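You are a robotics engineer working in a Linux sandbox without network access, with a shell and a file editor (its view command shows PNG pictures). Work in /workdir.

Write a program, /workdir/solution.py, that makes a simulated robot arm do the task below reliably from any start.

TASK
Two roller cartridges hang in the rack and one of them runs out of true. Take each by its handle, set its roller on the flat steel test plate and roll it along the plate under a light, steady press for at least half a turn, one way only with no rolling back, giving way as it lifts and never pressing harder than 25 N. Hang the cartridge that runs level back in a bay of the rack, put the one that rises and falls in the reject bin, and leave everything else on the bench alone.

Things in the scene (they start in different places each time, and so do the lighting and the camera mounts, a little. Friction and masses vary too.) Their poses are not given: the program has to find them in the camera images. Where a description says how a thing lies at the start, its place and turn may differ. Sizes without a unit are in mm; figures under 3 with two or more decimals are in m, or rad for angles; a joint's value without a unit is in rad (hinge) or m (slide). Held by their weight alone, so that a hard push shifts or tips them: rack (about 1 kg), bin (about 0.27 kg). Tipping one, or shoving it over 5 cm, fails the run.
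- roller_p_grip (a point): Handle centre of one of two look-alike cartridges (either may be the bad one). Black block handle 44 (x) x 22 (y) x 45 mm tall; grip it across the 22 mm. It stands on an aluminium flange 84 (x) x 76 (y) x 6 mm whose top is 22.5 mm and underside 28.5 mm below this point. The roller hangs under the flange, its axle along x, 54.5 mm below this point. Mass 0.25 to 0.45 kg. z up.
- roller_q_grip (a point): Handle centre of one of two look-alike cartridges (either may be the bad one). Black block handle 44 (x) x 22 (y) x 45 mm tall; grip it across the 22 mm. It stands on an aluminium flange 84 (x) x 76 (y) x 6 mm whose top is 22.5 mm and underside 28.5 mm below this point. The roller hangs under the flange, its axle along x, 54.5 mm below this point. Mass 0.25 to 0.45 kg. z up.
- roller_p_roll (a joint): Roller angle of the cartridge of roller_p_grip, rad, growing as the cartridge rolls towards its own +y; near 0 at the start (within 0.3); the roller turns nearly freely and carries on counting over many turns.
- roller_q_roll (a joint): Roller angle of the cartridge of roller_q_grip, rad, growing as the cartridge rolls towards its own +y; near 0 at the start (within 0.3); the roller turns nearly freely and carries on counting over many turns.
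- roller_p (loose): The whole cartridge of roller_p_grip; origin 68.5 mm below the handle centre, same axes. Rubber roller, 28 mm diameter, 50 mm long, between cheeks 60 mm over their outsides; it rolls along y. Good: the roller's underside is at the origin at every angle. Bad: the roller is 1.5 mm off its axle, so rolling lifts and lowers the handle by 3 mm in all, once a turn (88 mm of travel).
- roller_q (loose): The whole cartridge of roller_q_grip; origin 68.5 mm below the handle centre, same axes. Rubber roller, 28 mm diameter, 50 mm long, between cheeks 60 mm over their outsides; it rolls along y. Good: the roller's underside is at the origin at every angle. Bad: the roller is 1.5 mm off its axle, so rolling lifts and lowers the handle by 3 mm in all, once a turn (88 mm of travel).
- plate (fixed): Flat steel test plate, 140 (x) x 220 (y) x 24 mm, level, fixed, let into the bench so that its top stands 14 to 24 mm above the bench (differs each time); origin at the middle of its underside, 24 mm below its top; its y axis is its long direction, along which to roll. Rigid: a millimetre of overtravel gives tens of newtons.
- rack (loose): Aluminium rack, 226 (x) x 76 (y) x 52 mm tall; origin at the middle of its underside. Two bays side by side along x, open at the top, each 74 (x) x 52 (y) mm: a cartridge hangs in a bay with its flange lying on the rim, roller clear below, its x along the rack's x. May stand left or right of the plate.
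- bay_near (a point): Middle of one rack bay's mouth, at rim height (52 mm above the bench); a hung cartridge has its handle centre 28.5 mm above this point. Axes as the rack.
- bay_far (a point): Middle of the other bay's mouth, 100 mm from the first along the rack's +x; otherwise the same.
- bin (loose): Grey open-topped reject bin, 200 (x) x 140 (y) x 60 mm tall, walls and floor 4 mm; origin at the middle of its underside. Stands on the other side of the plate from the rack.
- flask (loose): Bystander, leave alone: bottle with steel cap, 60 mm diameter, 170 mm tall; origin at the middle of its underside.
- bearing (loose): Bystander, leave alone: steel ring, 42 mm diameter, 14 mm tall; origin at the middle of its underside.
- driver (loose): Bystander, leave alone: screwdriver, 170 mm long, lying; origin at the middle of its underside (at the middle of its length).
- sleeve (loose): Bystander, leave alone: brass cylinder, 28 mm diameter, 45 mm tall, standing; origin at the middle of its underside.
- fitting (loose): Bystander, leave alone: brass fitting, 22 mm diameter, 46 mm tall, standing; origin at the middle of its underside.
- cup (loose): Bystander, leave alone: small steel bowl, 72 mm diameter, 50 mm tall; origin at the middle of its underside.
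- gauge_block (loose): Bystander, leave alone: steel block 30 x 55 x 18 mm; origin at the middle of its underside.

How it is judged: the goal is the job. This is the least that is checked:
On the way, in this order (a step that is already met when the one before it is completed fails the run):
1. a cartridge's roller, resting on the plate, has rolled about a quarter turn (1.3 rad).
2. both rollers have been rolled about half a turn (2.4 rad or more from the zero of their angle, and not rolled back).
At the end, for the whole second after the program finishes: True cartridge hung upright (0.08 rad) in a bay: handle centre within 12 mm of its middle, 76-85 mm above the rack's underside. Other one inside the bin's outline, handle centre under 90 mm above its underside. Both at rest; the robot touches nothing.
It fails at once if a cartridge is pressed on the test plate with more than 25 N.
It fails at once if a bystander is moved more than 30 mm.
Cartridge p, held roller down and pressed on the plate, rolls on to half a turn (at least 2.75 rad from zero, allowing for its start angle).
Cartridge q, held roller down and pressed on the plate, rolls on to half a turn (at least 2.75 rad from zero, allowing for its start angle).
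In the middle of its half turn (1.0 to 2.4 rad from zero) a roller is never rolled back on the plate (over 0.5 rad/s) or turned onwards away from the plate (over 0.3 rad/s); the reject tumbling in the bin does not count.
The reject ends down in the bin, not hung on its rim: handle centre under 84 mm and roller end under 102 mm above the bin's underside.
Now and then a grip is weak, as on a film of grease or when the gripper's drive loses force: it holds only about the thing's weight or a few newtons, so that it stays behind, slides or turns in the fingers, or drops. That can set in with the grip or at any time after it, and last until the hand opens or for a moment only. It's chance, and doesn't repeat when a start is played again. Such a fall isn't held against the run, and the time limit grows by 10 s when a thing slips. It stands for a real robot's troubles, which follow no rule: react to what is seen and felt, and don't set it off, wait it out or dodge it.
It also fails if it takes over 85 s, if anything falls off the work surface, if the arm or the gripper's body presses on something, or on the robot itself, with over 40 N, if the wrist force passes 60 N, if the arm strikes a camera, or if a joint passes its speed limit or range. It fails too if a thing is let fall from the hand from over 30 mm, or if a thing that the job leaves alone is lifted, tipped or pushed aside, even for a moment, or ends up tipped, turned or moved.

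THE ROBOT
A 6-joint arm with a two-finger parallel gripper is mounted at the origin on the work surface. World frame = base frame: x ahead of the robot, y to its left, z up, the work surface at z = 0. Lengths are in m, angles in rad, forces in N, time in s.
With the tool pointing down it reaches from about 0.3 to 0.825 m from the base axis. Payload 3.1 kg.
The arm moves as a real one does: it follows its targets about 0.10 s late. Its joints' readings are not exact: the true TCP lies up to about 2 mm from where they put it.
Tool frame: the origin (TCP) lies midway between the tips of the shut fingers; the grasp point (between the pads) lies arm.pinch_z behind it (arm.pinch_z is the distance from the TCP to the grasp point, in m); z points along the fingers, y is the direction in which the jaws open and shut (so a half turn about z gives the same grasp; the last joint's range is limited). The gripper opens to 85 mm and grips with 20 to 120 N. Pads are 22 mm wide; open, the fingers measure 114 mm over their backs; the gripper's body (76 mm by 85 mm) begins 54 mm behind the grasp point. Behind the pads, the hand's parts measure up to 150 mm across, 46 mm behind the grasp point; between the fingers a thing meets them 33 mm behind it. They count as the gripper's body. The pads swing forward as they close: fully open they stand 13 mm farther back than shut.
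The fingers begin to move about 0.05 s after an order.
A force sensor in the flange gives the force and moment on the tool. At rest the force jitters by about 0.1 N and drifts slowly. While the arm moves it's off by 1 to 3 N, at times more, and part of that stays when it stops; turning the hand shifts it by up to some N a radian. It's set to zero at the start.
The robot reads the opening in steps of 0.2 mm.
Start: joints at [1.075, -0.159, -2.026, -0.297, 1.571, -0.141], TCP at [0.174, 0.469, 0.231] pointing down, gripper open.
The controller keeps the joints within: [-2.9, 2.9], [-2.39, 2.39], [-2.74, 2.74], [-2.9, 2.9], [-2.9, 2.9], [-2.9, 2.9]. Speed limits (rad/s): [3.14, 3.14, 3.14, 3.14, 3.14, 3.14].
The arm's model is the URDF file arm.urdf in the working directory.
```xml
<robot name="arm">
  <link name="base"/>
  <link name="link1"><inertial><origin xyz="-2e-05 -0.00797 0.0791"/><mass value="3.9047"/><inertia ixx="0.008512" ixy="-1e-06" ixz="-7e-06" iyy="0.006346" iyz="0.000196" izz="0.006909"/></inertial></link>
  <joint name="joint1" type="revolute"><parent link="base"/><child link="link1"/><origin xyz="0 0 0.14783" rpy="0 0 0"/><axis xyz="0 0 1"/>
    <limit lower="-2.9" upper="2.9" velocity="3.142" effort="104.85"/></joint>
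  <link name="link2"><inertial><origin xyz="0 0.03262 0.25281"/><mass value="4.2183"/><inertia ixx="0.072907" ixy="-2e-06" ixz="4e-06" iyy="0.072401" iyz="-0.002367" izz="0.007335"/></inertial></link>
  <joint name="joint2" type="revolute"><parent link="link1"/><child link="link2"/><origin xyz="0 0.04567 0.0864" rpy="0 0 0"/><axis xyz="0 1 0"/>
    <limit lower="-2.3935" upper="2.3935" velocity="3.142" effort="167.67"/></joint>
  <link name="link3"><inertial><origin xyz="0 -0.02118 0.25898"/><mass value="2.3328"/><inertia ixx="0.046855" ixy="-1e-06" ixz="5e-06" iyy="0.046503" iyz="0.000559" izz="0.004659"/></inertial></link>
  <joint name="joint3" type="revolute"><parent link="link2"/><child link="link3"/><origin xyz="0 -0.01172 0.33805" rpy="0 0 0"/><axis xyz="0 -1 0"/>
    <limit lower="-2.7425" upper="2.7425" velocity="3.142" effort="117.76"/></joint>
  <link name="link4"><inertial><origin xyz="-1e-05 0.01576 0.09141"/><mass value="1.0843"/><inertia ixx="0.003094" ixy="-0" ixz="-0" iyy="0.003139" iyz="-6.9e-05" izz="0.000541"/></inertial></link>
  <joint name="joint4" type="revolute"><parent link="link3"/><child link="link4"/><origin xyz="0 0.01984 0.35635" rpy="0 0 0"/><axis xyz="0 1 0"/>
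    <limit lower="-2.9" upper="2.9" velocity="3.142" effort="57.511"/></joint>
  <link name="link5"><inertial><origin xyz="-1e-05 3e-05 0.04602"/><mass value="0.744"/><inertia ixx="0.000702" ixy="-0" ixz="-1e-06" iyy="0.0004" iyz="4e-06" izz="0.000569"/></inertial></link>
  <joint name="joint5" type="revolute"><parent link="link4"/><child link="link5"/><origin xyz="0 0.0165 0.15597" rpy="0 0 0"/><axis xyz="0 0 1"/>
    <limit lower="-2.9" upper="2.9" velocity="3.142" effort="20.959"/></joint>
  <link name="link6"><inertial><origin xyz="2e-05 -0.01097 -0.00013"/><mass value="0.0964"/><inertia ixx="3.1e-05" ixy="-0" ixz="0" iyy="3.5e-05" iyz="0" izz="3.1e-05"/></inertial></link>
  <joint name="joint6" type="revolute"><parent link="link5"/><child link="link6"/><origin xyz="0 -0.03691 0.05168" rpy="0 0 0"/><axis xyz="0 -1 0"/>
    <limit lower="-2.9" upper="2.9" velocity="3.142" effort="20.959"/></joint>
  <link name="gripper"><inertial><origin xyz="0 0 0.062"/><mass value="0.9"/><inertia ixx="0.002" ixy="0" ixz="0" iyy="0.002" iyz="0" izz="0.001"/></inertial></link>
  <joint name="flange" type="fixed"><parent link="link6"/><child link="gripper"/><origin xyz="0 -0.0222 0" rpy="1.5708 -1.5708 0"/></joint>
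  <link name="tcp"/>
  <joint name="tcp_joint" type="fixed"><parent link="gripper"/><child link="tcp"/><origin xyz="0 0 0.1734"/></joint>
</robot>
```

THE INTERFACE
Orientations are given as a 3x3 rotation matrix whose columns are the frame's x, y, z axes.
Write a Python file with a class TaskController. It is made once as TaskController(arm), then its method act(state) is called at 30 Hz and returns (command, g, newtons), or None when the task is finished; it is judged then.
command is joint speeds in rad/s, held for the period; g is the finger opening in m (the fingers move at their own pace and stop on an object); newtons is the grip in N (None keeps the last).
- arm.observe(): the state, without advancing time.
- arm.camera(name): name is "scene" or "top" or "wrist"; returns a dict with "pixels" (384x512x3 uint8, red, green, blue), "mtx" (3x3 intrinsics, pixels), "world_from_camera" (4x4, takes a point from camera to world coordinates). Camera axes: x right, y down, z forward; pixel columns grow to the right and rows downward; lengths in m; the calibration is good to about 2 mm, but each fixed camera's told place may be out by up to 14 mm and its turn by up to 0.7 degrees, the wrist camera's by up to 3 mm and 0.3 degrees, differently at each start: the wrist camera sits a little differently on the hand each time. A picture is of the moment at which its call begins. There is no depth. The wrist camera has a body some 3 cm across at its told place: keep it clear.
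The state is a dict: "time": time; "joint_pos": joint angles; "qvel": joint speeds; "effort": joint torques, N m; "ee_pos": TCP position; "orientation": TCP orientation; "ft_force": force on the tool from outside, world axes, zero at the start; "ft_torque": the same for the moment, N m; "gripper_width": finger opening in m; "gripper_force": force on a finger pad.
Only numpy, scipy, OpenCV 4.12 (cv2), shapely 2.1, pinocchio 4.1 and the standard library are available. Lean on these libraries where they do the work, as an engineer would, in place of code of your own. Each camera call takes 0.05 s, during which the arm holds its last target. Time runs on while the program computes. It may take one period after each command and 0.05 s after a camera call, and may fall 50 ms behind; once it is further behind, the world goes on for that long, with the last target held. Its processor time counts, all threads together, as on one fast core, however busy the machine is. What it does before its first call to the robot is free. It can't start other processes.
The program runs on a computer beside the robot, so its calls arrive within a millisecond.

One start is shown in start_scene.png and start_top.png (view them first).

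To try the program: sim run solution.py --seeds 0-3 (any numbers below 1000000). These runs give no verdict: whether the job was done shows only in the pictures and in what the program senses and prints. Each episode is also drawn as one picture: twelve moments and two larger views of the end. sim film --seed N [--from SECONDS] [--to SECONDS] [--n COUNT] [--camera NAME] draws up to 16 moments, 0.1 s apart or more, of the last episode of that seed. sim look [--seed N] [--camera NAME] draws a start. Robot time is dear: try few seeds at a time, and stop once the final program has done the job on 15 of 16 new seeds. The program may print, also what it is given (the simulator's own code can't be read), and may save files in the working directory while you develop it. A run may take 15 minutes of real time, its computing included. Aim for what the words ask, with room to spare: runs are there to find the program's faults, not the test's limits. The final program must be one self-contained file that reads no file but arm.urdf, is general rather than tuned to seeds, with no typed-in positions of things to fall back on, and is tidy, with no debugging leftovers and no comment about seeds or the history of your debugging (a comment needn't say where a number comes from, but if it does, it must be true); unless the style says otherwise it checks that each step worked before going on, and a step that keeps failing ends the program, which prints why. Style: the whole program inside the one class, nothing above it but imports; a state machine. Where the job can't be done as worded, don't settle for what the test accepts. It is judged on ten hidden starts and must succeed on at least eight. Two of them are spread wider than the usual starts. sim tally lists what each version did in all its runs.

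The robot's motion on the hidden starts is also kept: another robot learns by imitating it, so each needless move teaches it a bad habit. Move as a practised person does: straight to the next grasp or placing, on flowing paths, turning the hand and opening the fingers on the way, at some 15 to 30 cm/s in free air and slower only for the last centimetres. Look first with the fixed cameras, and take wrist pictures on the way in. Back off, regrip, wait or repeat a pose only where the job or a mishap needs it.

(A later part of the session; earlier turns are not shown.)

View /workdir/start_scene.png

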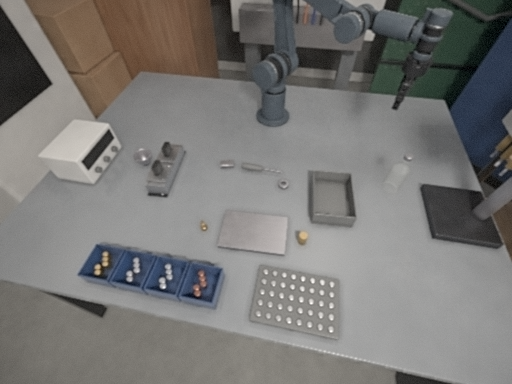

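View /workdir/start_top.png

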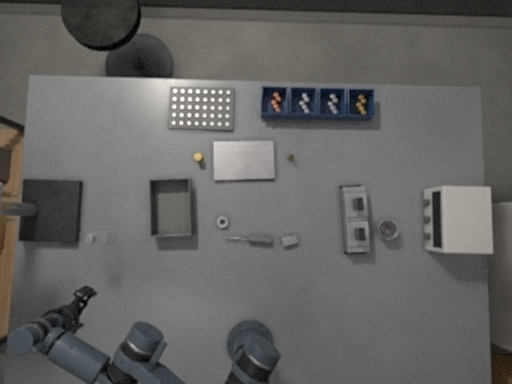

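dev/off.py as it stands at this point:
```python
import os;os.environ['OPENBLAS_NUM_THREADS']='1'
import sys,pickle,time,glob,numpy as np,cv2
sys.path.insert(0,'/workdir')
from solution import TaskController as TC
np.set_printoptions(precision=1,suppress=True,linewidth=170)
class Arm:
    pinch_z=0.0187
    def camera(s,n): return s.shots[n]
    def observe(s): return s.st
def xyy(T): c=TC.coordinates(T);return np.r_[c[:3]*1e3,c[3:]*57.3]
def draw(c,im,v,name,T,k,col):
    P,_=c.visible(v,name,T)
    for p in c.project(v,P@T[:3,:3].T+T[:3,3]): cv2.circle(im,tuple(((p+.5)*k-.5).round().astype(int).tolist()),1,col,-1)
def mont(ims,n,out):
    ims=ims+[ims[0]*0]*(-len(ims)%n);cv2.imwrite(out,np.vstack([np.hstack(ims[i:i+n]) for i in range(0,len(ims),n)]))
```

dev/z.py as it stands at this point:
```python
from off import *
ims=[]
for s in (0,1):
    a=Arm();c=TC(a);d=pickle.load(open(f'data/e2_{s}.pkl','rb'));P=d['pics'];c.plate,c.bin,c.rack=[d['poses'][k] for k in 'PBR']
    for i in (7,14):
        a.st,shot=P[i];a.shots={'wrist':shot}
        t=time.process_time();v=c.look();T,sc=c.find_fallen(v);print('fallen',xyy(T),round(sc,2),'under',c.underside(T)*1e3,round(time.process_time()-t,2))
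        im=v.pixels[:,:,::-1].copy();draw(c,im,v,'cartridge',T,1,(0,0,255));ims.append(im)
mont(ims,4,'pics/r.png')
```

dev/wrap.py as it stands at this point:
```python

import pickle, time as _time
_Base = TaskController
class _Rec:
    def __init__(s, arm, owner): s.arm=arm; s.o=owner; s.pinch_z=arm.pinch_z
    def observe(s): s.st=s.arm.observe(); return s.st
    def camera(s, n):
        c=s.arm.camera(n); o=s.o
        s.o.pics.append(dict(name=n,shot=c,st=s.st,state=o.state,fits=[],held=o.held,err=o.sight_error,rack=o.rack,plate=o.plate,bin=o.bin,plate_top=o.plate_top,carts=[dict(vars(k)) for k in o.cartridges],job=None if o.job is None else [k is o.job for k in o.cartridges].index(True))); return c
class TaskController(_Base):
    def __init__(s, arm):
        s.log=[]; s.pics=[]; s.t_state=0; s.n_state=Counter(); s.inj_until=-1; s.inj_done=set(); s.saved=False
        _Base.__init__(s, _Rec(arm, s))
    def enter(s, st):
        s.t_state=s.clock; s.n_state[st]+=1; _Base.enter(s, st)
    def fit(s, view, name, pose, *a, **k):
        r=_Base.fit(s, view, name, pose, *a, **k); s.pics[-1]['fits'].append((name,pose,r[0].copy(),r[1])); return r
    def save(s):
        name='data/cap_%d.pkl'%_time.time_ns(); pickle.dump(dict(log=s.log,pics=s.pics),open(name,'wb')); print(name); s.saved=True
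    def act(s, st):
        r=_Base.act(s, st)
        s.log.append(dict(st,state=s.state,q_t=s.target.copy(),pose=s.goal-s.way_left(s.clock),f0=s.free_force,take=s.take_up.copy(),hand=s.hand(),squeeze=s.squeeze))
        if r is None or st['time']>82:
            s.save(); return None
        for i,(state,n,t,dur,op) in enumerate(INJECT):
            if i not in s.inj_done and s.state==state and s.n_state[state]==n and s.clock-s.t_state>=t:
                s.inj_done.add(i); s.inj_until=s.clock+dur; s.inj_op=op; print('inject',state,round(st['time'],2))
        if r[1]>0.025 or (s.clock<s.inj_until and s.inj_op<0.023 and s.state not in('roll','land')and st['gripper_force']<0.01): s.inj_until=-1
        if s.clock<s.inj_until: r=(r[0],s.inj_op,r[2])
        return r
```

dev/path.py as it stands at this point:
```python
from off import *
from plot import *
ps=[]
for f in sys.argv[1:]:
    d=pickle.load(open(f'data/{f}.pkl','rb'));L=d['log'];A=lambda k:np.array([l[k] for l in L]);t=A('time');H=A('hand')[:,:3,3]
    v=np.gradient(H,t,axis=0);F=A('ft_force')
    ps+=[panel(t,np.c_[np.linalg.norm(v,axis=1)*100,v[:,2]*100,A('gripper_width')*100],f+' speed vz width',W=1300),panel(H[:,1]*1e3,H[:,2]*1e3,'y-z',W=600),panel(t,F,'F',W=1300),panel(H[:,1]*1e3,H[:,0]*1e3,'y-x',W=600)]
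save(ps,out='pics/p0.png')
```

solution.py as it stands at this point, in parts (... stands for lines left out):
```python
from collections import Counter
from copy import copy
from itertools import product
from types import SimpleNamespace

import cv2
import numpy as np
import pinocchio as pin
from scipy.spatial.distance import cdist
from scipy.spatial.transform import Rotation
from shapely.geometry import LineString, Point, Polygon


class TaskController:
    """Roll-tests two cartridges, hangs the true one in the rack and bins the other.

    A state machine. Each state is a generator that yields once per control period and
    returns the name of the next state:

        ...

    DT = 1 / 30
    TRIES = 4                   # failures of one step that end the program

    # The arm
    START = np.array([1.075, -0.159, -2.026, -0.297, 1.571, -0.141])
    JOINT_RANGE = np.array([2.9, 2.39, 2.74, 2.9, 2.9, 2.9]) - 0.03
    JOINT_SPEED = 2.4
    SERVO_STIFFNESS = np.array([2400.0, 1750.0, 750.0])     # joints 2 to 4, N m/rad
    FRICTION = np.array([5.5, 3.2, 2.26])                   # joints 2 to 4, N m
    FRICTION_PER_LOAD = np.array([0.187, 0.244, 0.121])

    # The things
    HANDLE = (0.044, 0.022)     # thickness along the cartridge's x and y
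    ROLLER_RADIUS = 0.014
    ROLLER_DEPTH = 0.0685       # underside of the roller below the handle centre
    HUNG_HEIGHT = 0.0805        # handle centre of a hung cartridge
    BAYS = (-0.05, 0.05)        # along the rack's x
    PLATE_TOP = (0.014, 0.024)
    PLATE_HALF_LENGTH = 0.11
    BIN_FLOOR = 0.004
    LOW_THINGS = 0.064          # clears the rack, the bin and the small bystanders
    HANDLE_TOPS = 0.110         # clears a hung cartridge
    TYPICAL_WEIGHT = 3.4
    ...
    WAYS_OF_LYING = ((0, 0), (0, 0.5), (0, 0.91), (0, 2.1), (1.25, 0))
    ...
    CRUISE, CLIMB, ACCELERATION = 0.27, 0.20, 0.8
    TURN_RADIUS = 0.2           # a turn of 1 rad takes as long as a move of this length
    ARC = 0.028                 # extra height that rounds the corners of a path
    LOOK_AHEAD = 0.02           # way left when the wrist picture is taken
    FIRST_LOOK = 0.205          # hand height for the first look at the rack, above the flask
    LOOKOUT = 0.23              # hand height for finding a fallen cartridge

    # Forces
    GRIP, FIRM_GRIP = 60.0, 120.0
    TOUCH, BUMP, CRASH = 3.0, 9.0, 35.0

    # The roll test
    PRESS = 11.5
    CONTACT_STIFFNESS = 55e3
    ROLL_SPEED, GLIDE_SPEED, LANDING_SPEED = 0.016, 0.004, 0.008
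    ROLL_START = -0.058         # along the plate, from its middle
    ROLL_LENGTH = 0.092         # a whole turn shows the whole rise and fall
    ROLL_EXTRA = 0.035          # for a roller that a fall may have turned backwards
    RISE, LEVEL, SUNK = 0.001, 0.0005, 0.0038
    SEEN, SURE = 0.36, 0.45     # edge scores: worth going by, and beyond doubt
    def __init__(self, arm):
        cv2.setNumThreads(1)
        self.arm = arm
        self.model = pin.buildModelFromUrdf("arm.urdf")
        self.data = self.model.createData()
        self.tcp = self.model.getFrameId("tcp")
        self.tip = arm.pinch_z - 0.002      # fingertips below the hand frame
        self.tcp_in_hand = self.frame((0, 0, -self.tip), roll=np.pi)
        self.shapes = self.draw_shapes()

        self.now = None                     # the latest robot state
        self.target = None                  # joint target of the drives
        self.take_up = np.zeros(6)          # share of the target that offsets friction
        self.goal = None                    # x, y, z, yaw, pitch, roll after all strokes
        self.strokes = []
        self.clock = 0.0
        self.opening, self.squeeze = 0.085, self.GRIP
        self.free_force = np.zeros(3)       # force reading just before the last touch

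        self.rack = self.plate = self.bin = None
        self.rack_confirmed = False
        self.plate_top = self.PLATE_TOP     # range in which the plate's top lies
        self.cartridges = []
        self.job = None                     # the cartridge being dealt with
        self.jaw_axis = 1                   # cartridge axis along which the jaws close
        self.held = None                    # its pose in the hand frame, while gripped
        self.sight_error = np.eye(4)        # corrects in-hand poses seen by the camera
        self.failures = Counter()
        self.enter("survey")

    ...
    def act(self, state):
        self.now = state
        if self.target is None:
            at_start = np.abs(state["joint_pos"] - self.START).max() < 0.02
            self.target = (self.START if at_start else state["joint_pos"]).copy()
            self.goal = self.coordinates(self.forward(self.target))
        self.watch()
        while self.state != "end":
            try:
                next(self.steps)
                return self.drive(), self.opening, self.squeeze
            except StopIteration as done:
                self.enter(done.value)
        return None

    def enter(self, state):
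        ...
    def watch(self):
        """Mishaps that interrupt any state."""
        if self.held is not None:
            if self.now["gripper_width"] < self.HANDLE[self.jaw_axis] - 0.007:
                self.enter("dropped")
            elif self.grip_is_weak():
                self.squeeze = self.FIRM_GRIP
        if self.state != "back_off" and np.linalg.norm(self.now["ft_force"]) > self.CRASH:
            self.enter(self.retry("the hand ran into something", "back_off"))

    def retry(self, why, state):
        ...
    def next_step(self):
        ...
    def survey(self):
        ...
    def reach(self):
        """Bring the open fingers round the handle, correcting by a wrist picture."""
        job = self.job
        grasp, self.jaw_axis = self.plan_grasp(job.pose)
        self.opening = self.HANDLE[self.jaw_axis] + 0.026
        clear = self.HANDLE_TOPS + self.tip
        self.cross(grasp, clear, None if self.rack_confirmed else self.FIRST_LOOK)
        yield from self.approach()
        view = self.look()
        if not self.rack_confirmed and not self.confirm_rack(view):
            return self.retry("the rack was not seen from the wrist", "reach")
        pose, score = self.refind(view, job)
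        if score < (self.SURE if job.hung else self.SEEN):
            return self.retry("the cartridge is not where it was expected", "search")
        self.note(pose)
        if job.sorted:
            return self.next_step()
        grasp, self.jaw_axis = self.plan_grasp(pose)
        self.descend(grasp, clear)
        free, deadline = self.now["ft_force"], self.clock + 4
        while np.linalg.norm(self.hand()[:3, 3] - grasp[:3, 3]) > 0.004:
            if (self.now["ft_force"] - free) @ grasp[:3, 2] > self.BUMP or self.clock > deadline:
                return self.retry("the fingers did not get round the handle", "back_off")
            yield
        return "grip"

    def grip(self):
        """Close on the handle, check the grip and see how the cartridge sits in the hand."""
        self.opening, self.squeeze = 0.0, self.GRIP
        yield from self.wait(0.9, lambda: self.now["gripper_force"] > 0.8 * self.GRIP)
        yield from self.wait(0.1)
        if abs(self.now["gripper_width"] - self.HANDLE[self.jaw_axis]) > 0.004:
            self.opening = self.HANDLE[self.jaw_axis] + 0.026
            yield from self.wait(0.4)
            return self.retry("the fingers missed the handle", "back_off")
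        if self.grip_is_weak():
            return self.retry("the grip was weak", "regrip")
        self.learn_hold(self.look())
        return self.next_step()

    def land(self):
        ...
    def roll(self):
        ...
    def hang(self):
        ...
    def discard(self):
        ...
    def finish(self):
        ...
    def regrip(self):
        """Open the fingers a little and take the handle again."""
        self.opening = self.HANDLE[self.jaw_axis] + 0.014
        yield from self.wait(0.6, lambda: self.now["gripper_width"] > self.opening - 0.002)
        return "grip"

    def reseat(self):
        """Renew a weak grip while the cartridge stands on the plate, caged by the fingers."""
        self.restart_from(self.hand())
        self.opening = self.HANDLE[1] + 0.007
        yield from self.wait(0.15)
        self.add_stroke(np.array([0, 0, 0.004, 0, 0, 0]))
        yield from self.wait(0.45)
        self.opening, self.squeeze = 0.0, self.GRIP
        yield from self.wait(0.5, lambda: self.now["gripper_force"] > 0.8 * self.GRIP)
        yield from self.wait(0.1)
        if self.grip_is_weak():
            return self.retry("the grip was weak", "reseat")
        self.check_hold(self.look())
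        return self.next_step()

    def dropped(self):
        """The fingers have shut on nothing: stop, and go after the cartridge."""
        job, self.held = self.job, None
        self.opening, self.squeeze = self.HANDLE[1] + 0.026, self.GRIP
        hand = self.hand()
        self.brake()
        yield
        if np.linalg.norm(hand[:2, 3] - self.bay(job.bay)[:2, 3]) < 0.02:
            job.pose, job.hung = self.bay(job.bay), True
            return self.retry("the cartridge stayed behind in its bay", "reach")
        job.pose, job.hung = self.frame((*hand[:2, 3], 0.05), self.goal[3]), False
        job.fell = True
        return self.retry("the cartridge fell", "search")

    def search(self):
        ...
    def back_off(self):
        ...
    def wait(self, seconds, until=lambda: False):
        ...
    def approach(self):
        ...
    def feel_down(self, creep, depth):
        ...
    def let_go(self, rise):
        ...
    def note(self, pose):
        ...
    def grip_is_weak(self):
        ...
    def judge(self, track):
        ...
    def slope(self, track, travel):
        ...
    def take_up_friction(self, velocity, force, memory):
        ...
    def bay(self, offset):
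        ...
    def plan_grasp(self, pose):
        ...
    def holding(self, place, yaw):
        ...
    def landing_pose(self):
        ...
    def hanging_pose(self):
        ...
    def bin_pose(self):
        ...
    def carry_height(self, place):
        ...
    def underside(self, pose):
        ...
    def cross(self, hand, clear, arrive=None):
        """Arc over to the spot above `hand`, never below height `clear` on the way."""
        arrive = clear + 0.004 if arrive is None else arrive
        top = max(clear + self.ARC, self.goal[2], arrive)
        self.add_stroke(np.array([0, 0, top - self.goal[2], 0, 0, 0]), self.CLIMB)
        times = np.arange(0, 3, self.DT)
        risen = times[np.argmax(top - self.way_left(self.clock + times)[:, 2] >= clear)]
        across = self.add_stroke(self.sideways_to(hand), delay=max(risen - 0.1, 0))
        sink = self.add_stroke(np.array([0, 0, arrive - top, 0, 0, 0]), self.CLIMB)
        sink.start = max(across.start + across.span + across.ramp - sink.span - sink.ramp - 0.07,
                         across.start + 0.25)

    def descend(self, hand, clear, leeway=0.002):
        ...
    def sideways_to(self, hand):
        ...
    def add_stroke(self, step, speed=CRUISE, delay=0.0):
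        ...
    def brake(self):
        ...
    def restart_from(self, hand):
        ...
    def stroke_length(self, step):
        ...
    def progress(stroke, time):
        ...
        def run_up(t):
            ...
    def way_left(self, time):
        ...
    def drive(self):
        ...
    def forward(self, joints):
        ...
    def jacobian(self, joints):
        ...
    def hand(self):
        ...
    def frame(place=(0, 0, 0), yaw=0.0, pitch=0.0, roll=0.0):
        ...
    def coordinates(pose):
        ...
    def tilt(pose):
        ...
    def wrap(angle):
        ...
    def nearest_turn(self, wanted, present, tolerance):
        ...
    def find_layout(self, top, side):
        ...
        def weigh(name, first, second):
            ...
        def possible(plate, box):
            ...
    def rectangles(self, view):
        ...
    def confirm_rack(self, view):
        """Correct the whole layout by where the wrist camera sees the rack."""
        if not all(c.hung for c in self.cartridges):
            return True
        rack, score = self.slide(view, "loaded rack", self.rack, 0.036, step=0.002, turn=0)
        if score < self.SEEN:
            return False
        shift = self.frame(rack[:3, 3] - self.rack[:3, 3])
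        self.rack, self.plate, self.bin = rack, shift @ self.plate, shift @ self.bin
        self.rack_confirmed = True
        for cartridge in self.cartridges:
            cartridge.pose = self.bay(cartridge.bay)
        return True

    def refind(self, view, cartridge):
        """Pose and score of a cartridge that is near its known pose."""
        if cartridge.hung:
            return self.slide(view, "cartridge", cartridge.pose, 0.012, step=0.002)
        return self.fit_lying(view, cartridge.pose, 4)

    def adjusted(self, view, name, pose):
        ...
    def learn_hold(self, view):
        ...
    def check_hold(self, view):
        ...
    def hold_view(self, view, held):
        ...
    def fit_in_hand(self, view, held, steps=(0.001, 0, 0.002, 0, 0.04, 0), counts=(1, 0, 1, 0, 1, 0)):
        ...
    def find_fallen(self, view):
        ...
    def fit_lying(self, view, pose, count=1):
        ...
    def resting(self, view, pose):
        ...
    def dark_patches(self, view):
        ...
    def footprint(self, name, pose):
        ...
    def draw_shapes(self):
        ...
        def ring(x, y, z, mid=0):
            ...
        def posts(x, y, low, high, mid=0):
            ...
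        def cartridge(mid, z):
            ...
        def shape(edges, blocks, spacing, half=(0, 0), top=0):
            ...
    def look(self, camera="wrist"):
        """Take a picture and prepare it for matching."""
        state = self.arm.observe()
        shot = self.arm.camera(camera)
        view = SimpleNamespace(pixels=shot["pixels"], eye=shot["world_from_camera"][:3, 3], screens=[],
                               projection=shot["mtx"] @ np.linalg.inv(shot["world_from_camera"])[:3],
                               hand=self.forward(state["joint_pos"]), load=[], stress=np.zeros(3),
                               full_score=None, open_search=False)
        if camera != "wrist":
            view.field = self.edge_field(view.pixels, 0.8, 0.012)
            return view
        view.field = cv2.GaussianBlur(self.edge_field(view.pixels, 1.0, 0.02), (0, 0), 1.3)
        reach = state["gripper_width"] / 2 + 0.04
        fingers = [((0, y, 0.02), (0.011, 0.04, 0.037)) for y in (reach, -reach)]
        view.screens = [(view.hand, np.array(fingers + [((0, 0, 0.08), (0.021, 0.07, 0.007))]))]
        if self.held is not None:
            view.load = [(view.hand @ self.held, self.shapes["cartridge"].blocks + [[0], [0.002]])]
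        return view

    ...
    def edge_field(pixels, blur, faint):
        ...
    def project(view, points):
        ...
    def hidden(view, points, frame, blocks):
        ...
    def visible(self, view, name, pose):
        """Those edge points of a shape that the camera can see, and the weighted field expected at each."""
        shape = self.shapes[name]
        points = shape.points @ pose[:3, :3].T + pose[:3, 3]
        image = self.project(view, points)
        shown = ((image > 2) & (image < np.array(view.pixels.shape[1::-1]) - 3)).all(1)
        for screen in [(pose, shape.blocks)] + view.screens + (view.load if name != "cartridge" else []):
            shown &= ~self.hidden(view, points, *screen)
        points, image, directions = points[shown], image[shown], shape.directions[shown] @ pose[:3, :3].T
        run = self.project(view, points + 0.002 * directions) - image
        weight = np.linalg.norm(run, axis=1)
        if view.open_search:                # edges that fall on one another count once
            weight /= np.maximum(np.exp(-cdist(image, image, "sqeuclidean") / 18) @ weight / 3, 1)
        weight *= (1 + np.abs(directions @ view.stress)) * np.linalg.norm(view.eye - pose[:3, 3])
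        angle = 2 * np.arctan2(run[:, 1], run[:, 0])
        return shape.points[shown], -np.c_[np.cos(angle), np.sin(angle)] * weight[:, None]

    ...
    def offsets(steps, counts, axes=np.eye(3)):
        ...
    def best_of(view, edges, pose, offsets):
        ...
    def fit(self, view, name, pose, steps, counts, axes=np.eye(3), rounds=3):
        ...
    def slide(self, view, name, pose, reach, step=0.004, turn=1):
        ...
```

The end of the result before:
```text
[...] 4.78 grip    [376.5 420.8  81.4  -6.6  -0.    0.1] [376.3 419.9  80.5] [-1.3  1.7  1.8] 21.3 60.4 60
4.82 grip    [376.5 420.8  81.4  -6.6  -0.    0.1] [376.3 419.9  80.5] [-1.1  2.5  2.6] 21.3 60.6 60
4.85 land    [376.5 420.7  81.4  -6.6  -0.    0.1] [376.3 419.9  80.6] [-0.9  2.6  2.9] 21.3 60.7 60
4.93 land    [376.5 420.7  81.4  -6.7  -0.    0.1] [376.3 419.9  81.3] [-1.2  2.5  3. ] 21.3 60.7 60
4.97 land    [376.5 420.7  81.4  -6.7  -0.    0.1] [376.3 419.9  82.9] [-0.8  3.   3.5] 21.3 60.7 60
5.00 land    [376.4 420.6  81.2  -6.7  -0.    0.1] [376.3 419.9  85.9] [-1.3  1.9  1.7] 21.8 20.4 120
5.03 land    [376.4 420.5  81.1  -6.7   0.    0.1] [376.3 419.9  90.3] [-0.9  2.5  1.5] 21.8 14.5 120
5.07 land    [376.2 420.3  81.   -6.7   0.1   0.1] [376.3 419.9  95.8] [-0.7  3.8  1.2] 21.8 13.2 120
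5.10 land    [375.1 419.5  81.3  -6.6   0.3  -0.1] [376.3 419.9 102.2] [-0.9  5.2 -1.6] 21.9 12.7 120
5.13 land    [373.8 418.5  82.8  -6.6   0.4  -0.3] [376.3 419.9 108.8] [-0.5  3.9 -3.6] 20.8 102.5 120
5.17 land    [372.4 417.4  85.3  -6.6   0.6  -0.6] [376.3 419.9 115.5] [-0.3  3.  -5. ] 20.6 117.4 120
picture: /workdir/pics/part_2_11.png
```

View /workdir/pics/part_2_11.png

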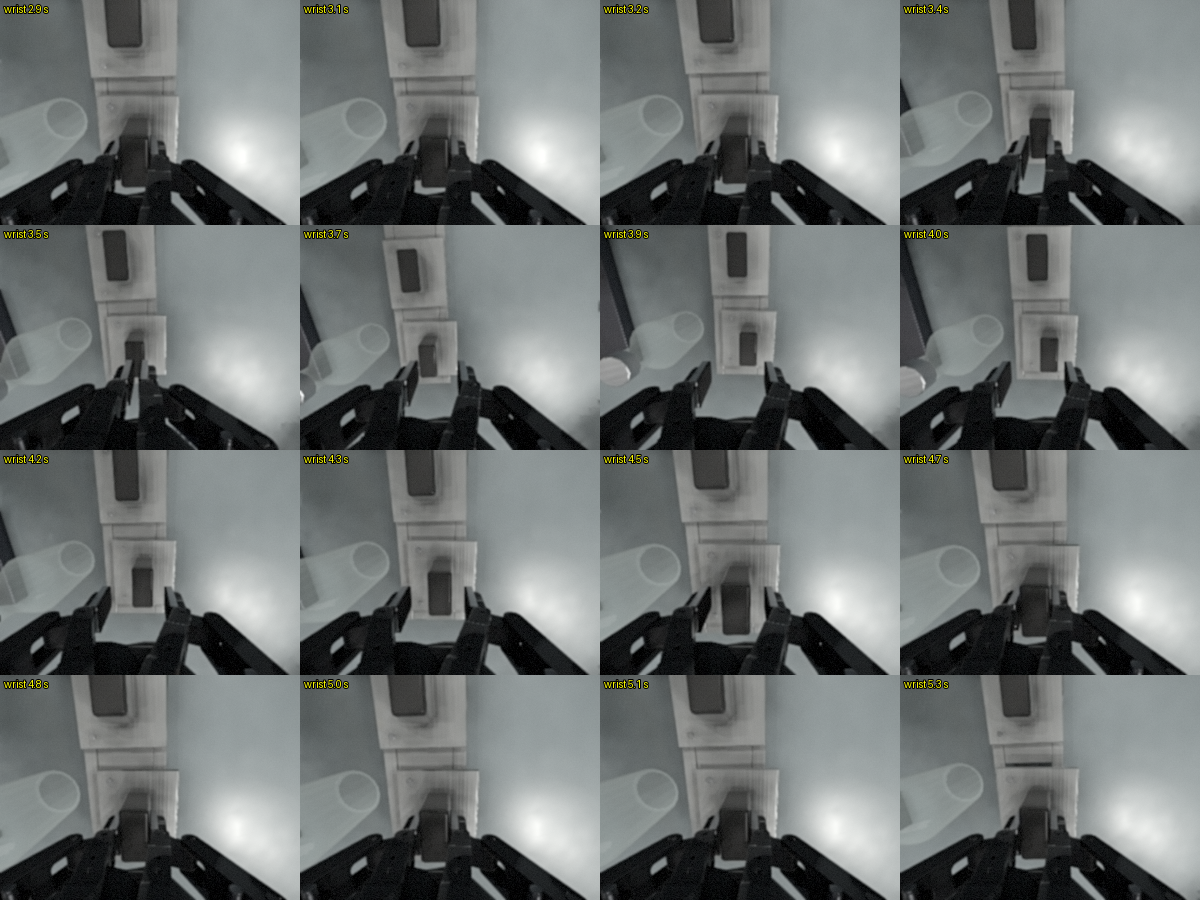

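```bash
cd /workdir; python3 - <<'E'
s=open('solution.py').read()
def rep(a,b,n=1):
    global s
    assert s.count(a)==n,(a,s.count(a));s=s.replace(a,b)
rep("""    GRIP, FIRM_GRIP = 60.0, 120.0
""","""    GRIP = 60.0
""")
rep("self.opening, self.squeeze = 0.085, self.GRIP","self.opening = 0.085")
rep("self.opening, self.squeeze = 0.0, self.GRIP","self.opening = 0.0",2)
rep("self.opening, self.squeeze = self.HANDLE[1] + 0.026, self.GRIP","self.opening = self.HANDLE[1] + self.CLEARANCE")
rep("self.opening, self.squeeze","self.opening, self.GRIP")
rep("self.HANDLE[self.jaw_axis] + 0.026","self.HANDLE[self.jaw_axis] + self.CLEARANCE",3)
rep("""    ROLLER_RADIUS =""","""    CLEARANCE = 0.026           # how much wider than the handle the fingers open
    ROLLER_RADIUS =""")
rep("""            elif self.grip_is_weak():
                self.squeeze = self.FIRM_GRIP
""","""            elif self.pick_up is not None:
                if self.goal[2] - self.way_left(self.clock)[2] > self.pick_up[2, 3] + 0.008:
                    self.pick_up = None
                elif self.grip_is_weak():
                    self.enter(self.retry("the grip was weak", "regrip"))
""")
rep("""        self.sight_error = np.eye(4) ""","""        self.pick_up = None                 # hand pose of the grasp, until the lift is under way
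        self.sight_error = np.eye(4) """)
rep("""        if self.grip_is_weak():
            return self.retry("the grip was weak", "regrip")
        self.learn_hold(self.look())
""","""        self.learn_hold(self.look())
        self.pick_up = self.frame(self.goal[:3], *self.goal[3:])
""")
rep("""        self.opening = self.HANDLE[self.jaw_axis] + 0.014
""","""        self.restart_from(self.pick_up)
        self.held, self.opening = None, self.HANDLE[self.jaw_axis] + 0.014
""")
rep("self.rack, 0.036, step=0.002, turn=0)","self.rack, 0.045, step=0.003)")
rep("cartridge.pose, 0.012, step=0.002)","cartridge.pose, 0.014, step=0.002)")
rep("""        if self.held is not None:
            view.load = [(view.hand @ self.held, self.shapes["cartridge"].blocks + [[0], [0.002]])]
""","""        if self.held is not None:
            poses = [view.hand @ self.held] + [c.pose for c in self.cartridges if c.hung and c is not self.job]
            view.cartridges = [(pose, self.shapes["cartridge"].blocks + [[0], [0.002]]) for pose in poses]
""")
rep("load=[]","cartridges=[]");rep("view.load if","view.cartridges if")
rep("""        across = self.add_stroke(self.sideways_to(hand), delay=max(risen - 0.1, 0))
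""","""        nearest = np.array(nearest_points(LineString([self.goal[:2], hand[:2, 3]]), Point(0, 0))[0].coords[0])
        across = self.add_stroke(self.sideways_to(hand), delay=max(risen - 0.1, 0))
        if np.linalg.norm(nearest) < self.INNER_REACH:      # swing out round the arm's base
            swing, half = np.r_[nearest * (self.INNER_REACH / np.linalg.norm(nearest) - 1), 0, 0, 0, 0], across.span / 2
            self.add_stroke(swing, self.stroke_length(swing) / half + 1e-3)
            self.add_stroke(-swing, self.stroke_length(swing) / half + 1e-3, half)
""")
rep("from shapely.geometry import LineString, Point, Polygon\n","from shapely.geometry import LineString, Point, Polygon\nfrom shapely.ops import nearest_points\n")
rep("    JOINT_SPEED = 2.4\n","    JOINT_SPEED = 2.4\n    INNER_REACH = 0.3\n")
open('solution.py','w').write(s)
s=open('dev/wrap.py').read().replace("squeeze=s.squeeze","squeeze=s.GRIP");open('dev/wrap.py','w').write(s)
E
cat > dev/z.py <<'E'
from off import *
from types import SimpleNamespace as NS
ims=[]
for f in 'a_2 a_3 c_6 c_7 c_8 c_9 c_10 c_11 c_12 c_13 d_11 f_4 f_5'.split():
    d=pickle.load(open(f'data/{f}.pkl','rb'))
    for k,p in enumerate(d['pics']):
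        if p['state']!='hang': continue
        a=Arm();c=TC(a);a.st=p['st'];a.shots={'wrist':p['shot']};c.held=p['held']
        c.cartridges=[NS(**k) for k in p['carts']];c.job=c.cartridges[p['job']]
        if c.held is None: continue
        v=c.look();T,sc=c.slide(v,'rack',p['rack'],0.018,step=0.003);print(f,k,(xyy(T)-xyy(p['rack']))[[0,1,3]],round(sc,2),round(len(c.visible(v,'rack',p['rack'])[0])/len(c.shapes['rack'].points),2))
E
python3 dev/z.py
```

```text
a_2 5 [0. 0. 0.] 0.0 0.08
a_3 9 [-0.8 -2.2  0. ] 0.73 0.24
c_6 5 [-3.   0.   2.3] 0.0 0.15
c_7 5 [-0.8 -1.5 -1.1] 0.68 0.09
c_8 5 [-18.    1.5   2.3] 0.0 0.13
c_9 5 [-2.2  2.3  1.7] 0.65 0.21
c_10 5 [0.  0.  0.6] 0.79 0.1
c_11 5 [-3.8  5.3 -0.6] 0.57 0.13
c_12 5 [ 0.8 -0.7  0. ] 0.78 0.17
c_13 5 [ 0.  -1.5  0.6] 0.76 0.11
d_11 8 [3.  0.  2.3] 0.0 0.13
f_4 8 [0. 0. 0.] 0.0 0.01
f_4 13 [-0.7 -0.8  0. ] 0.67 0.15
f_5 11 [-1.5 -3.8  0. ] 0.6 0.29
```

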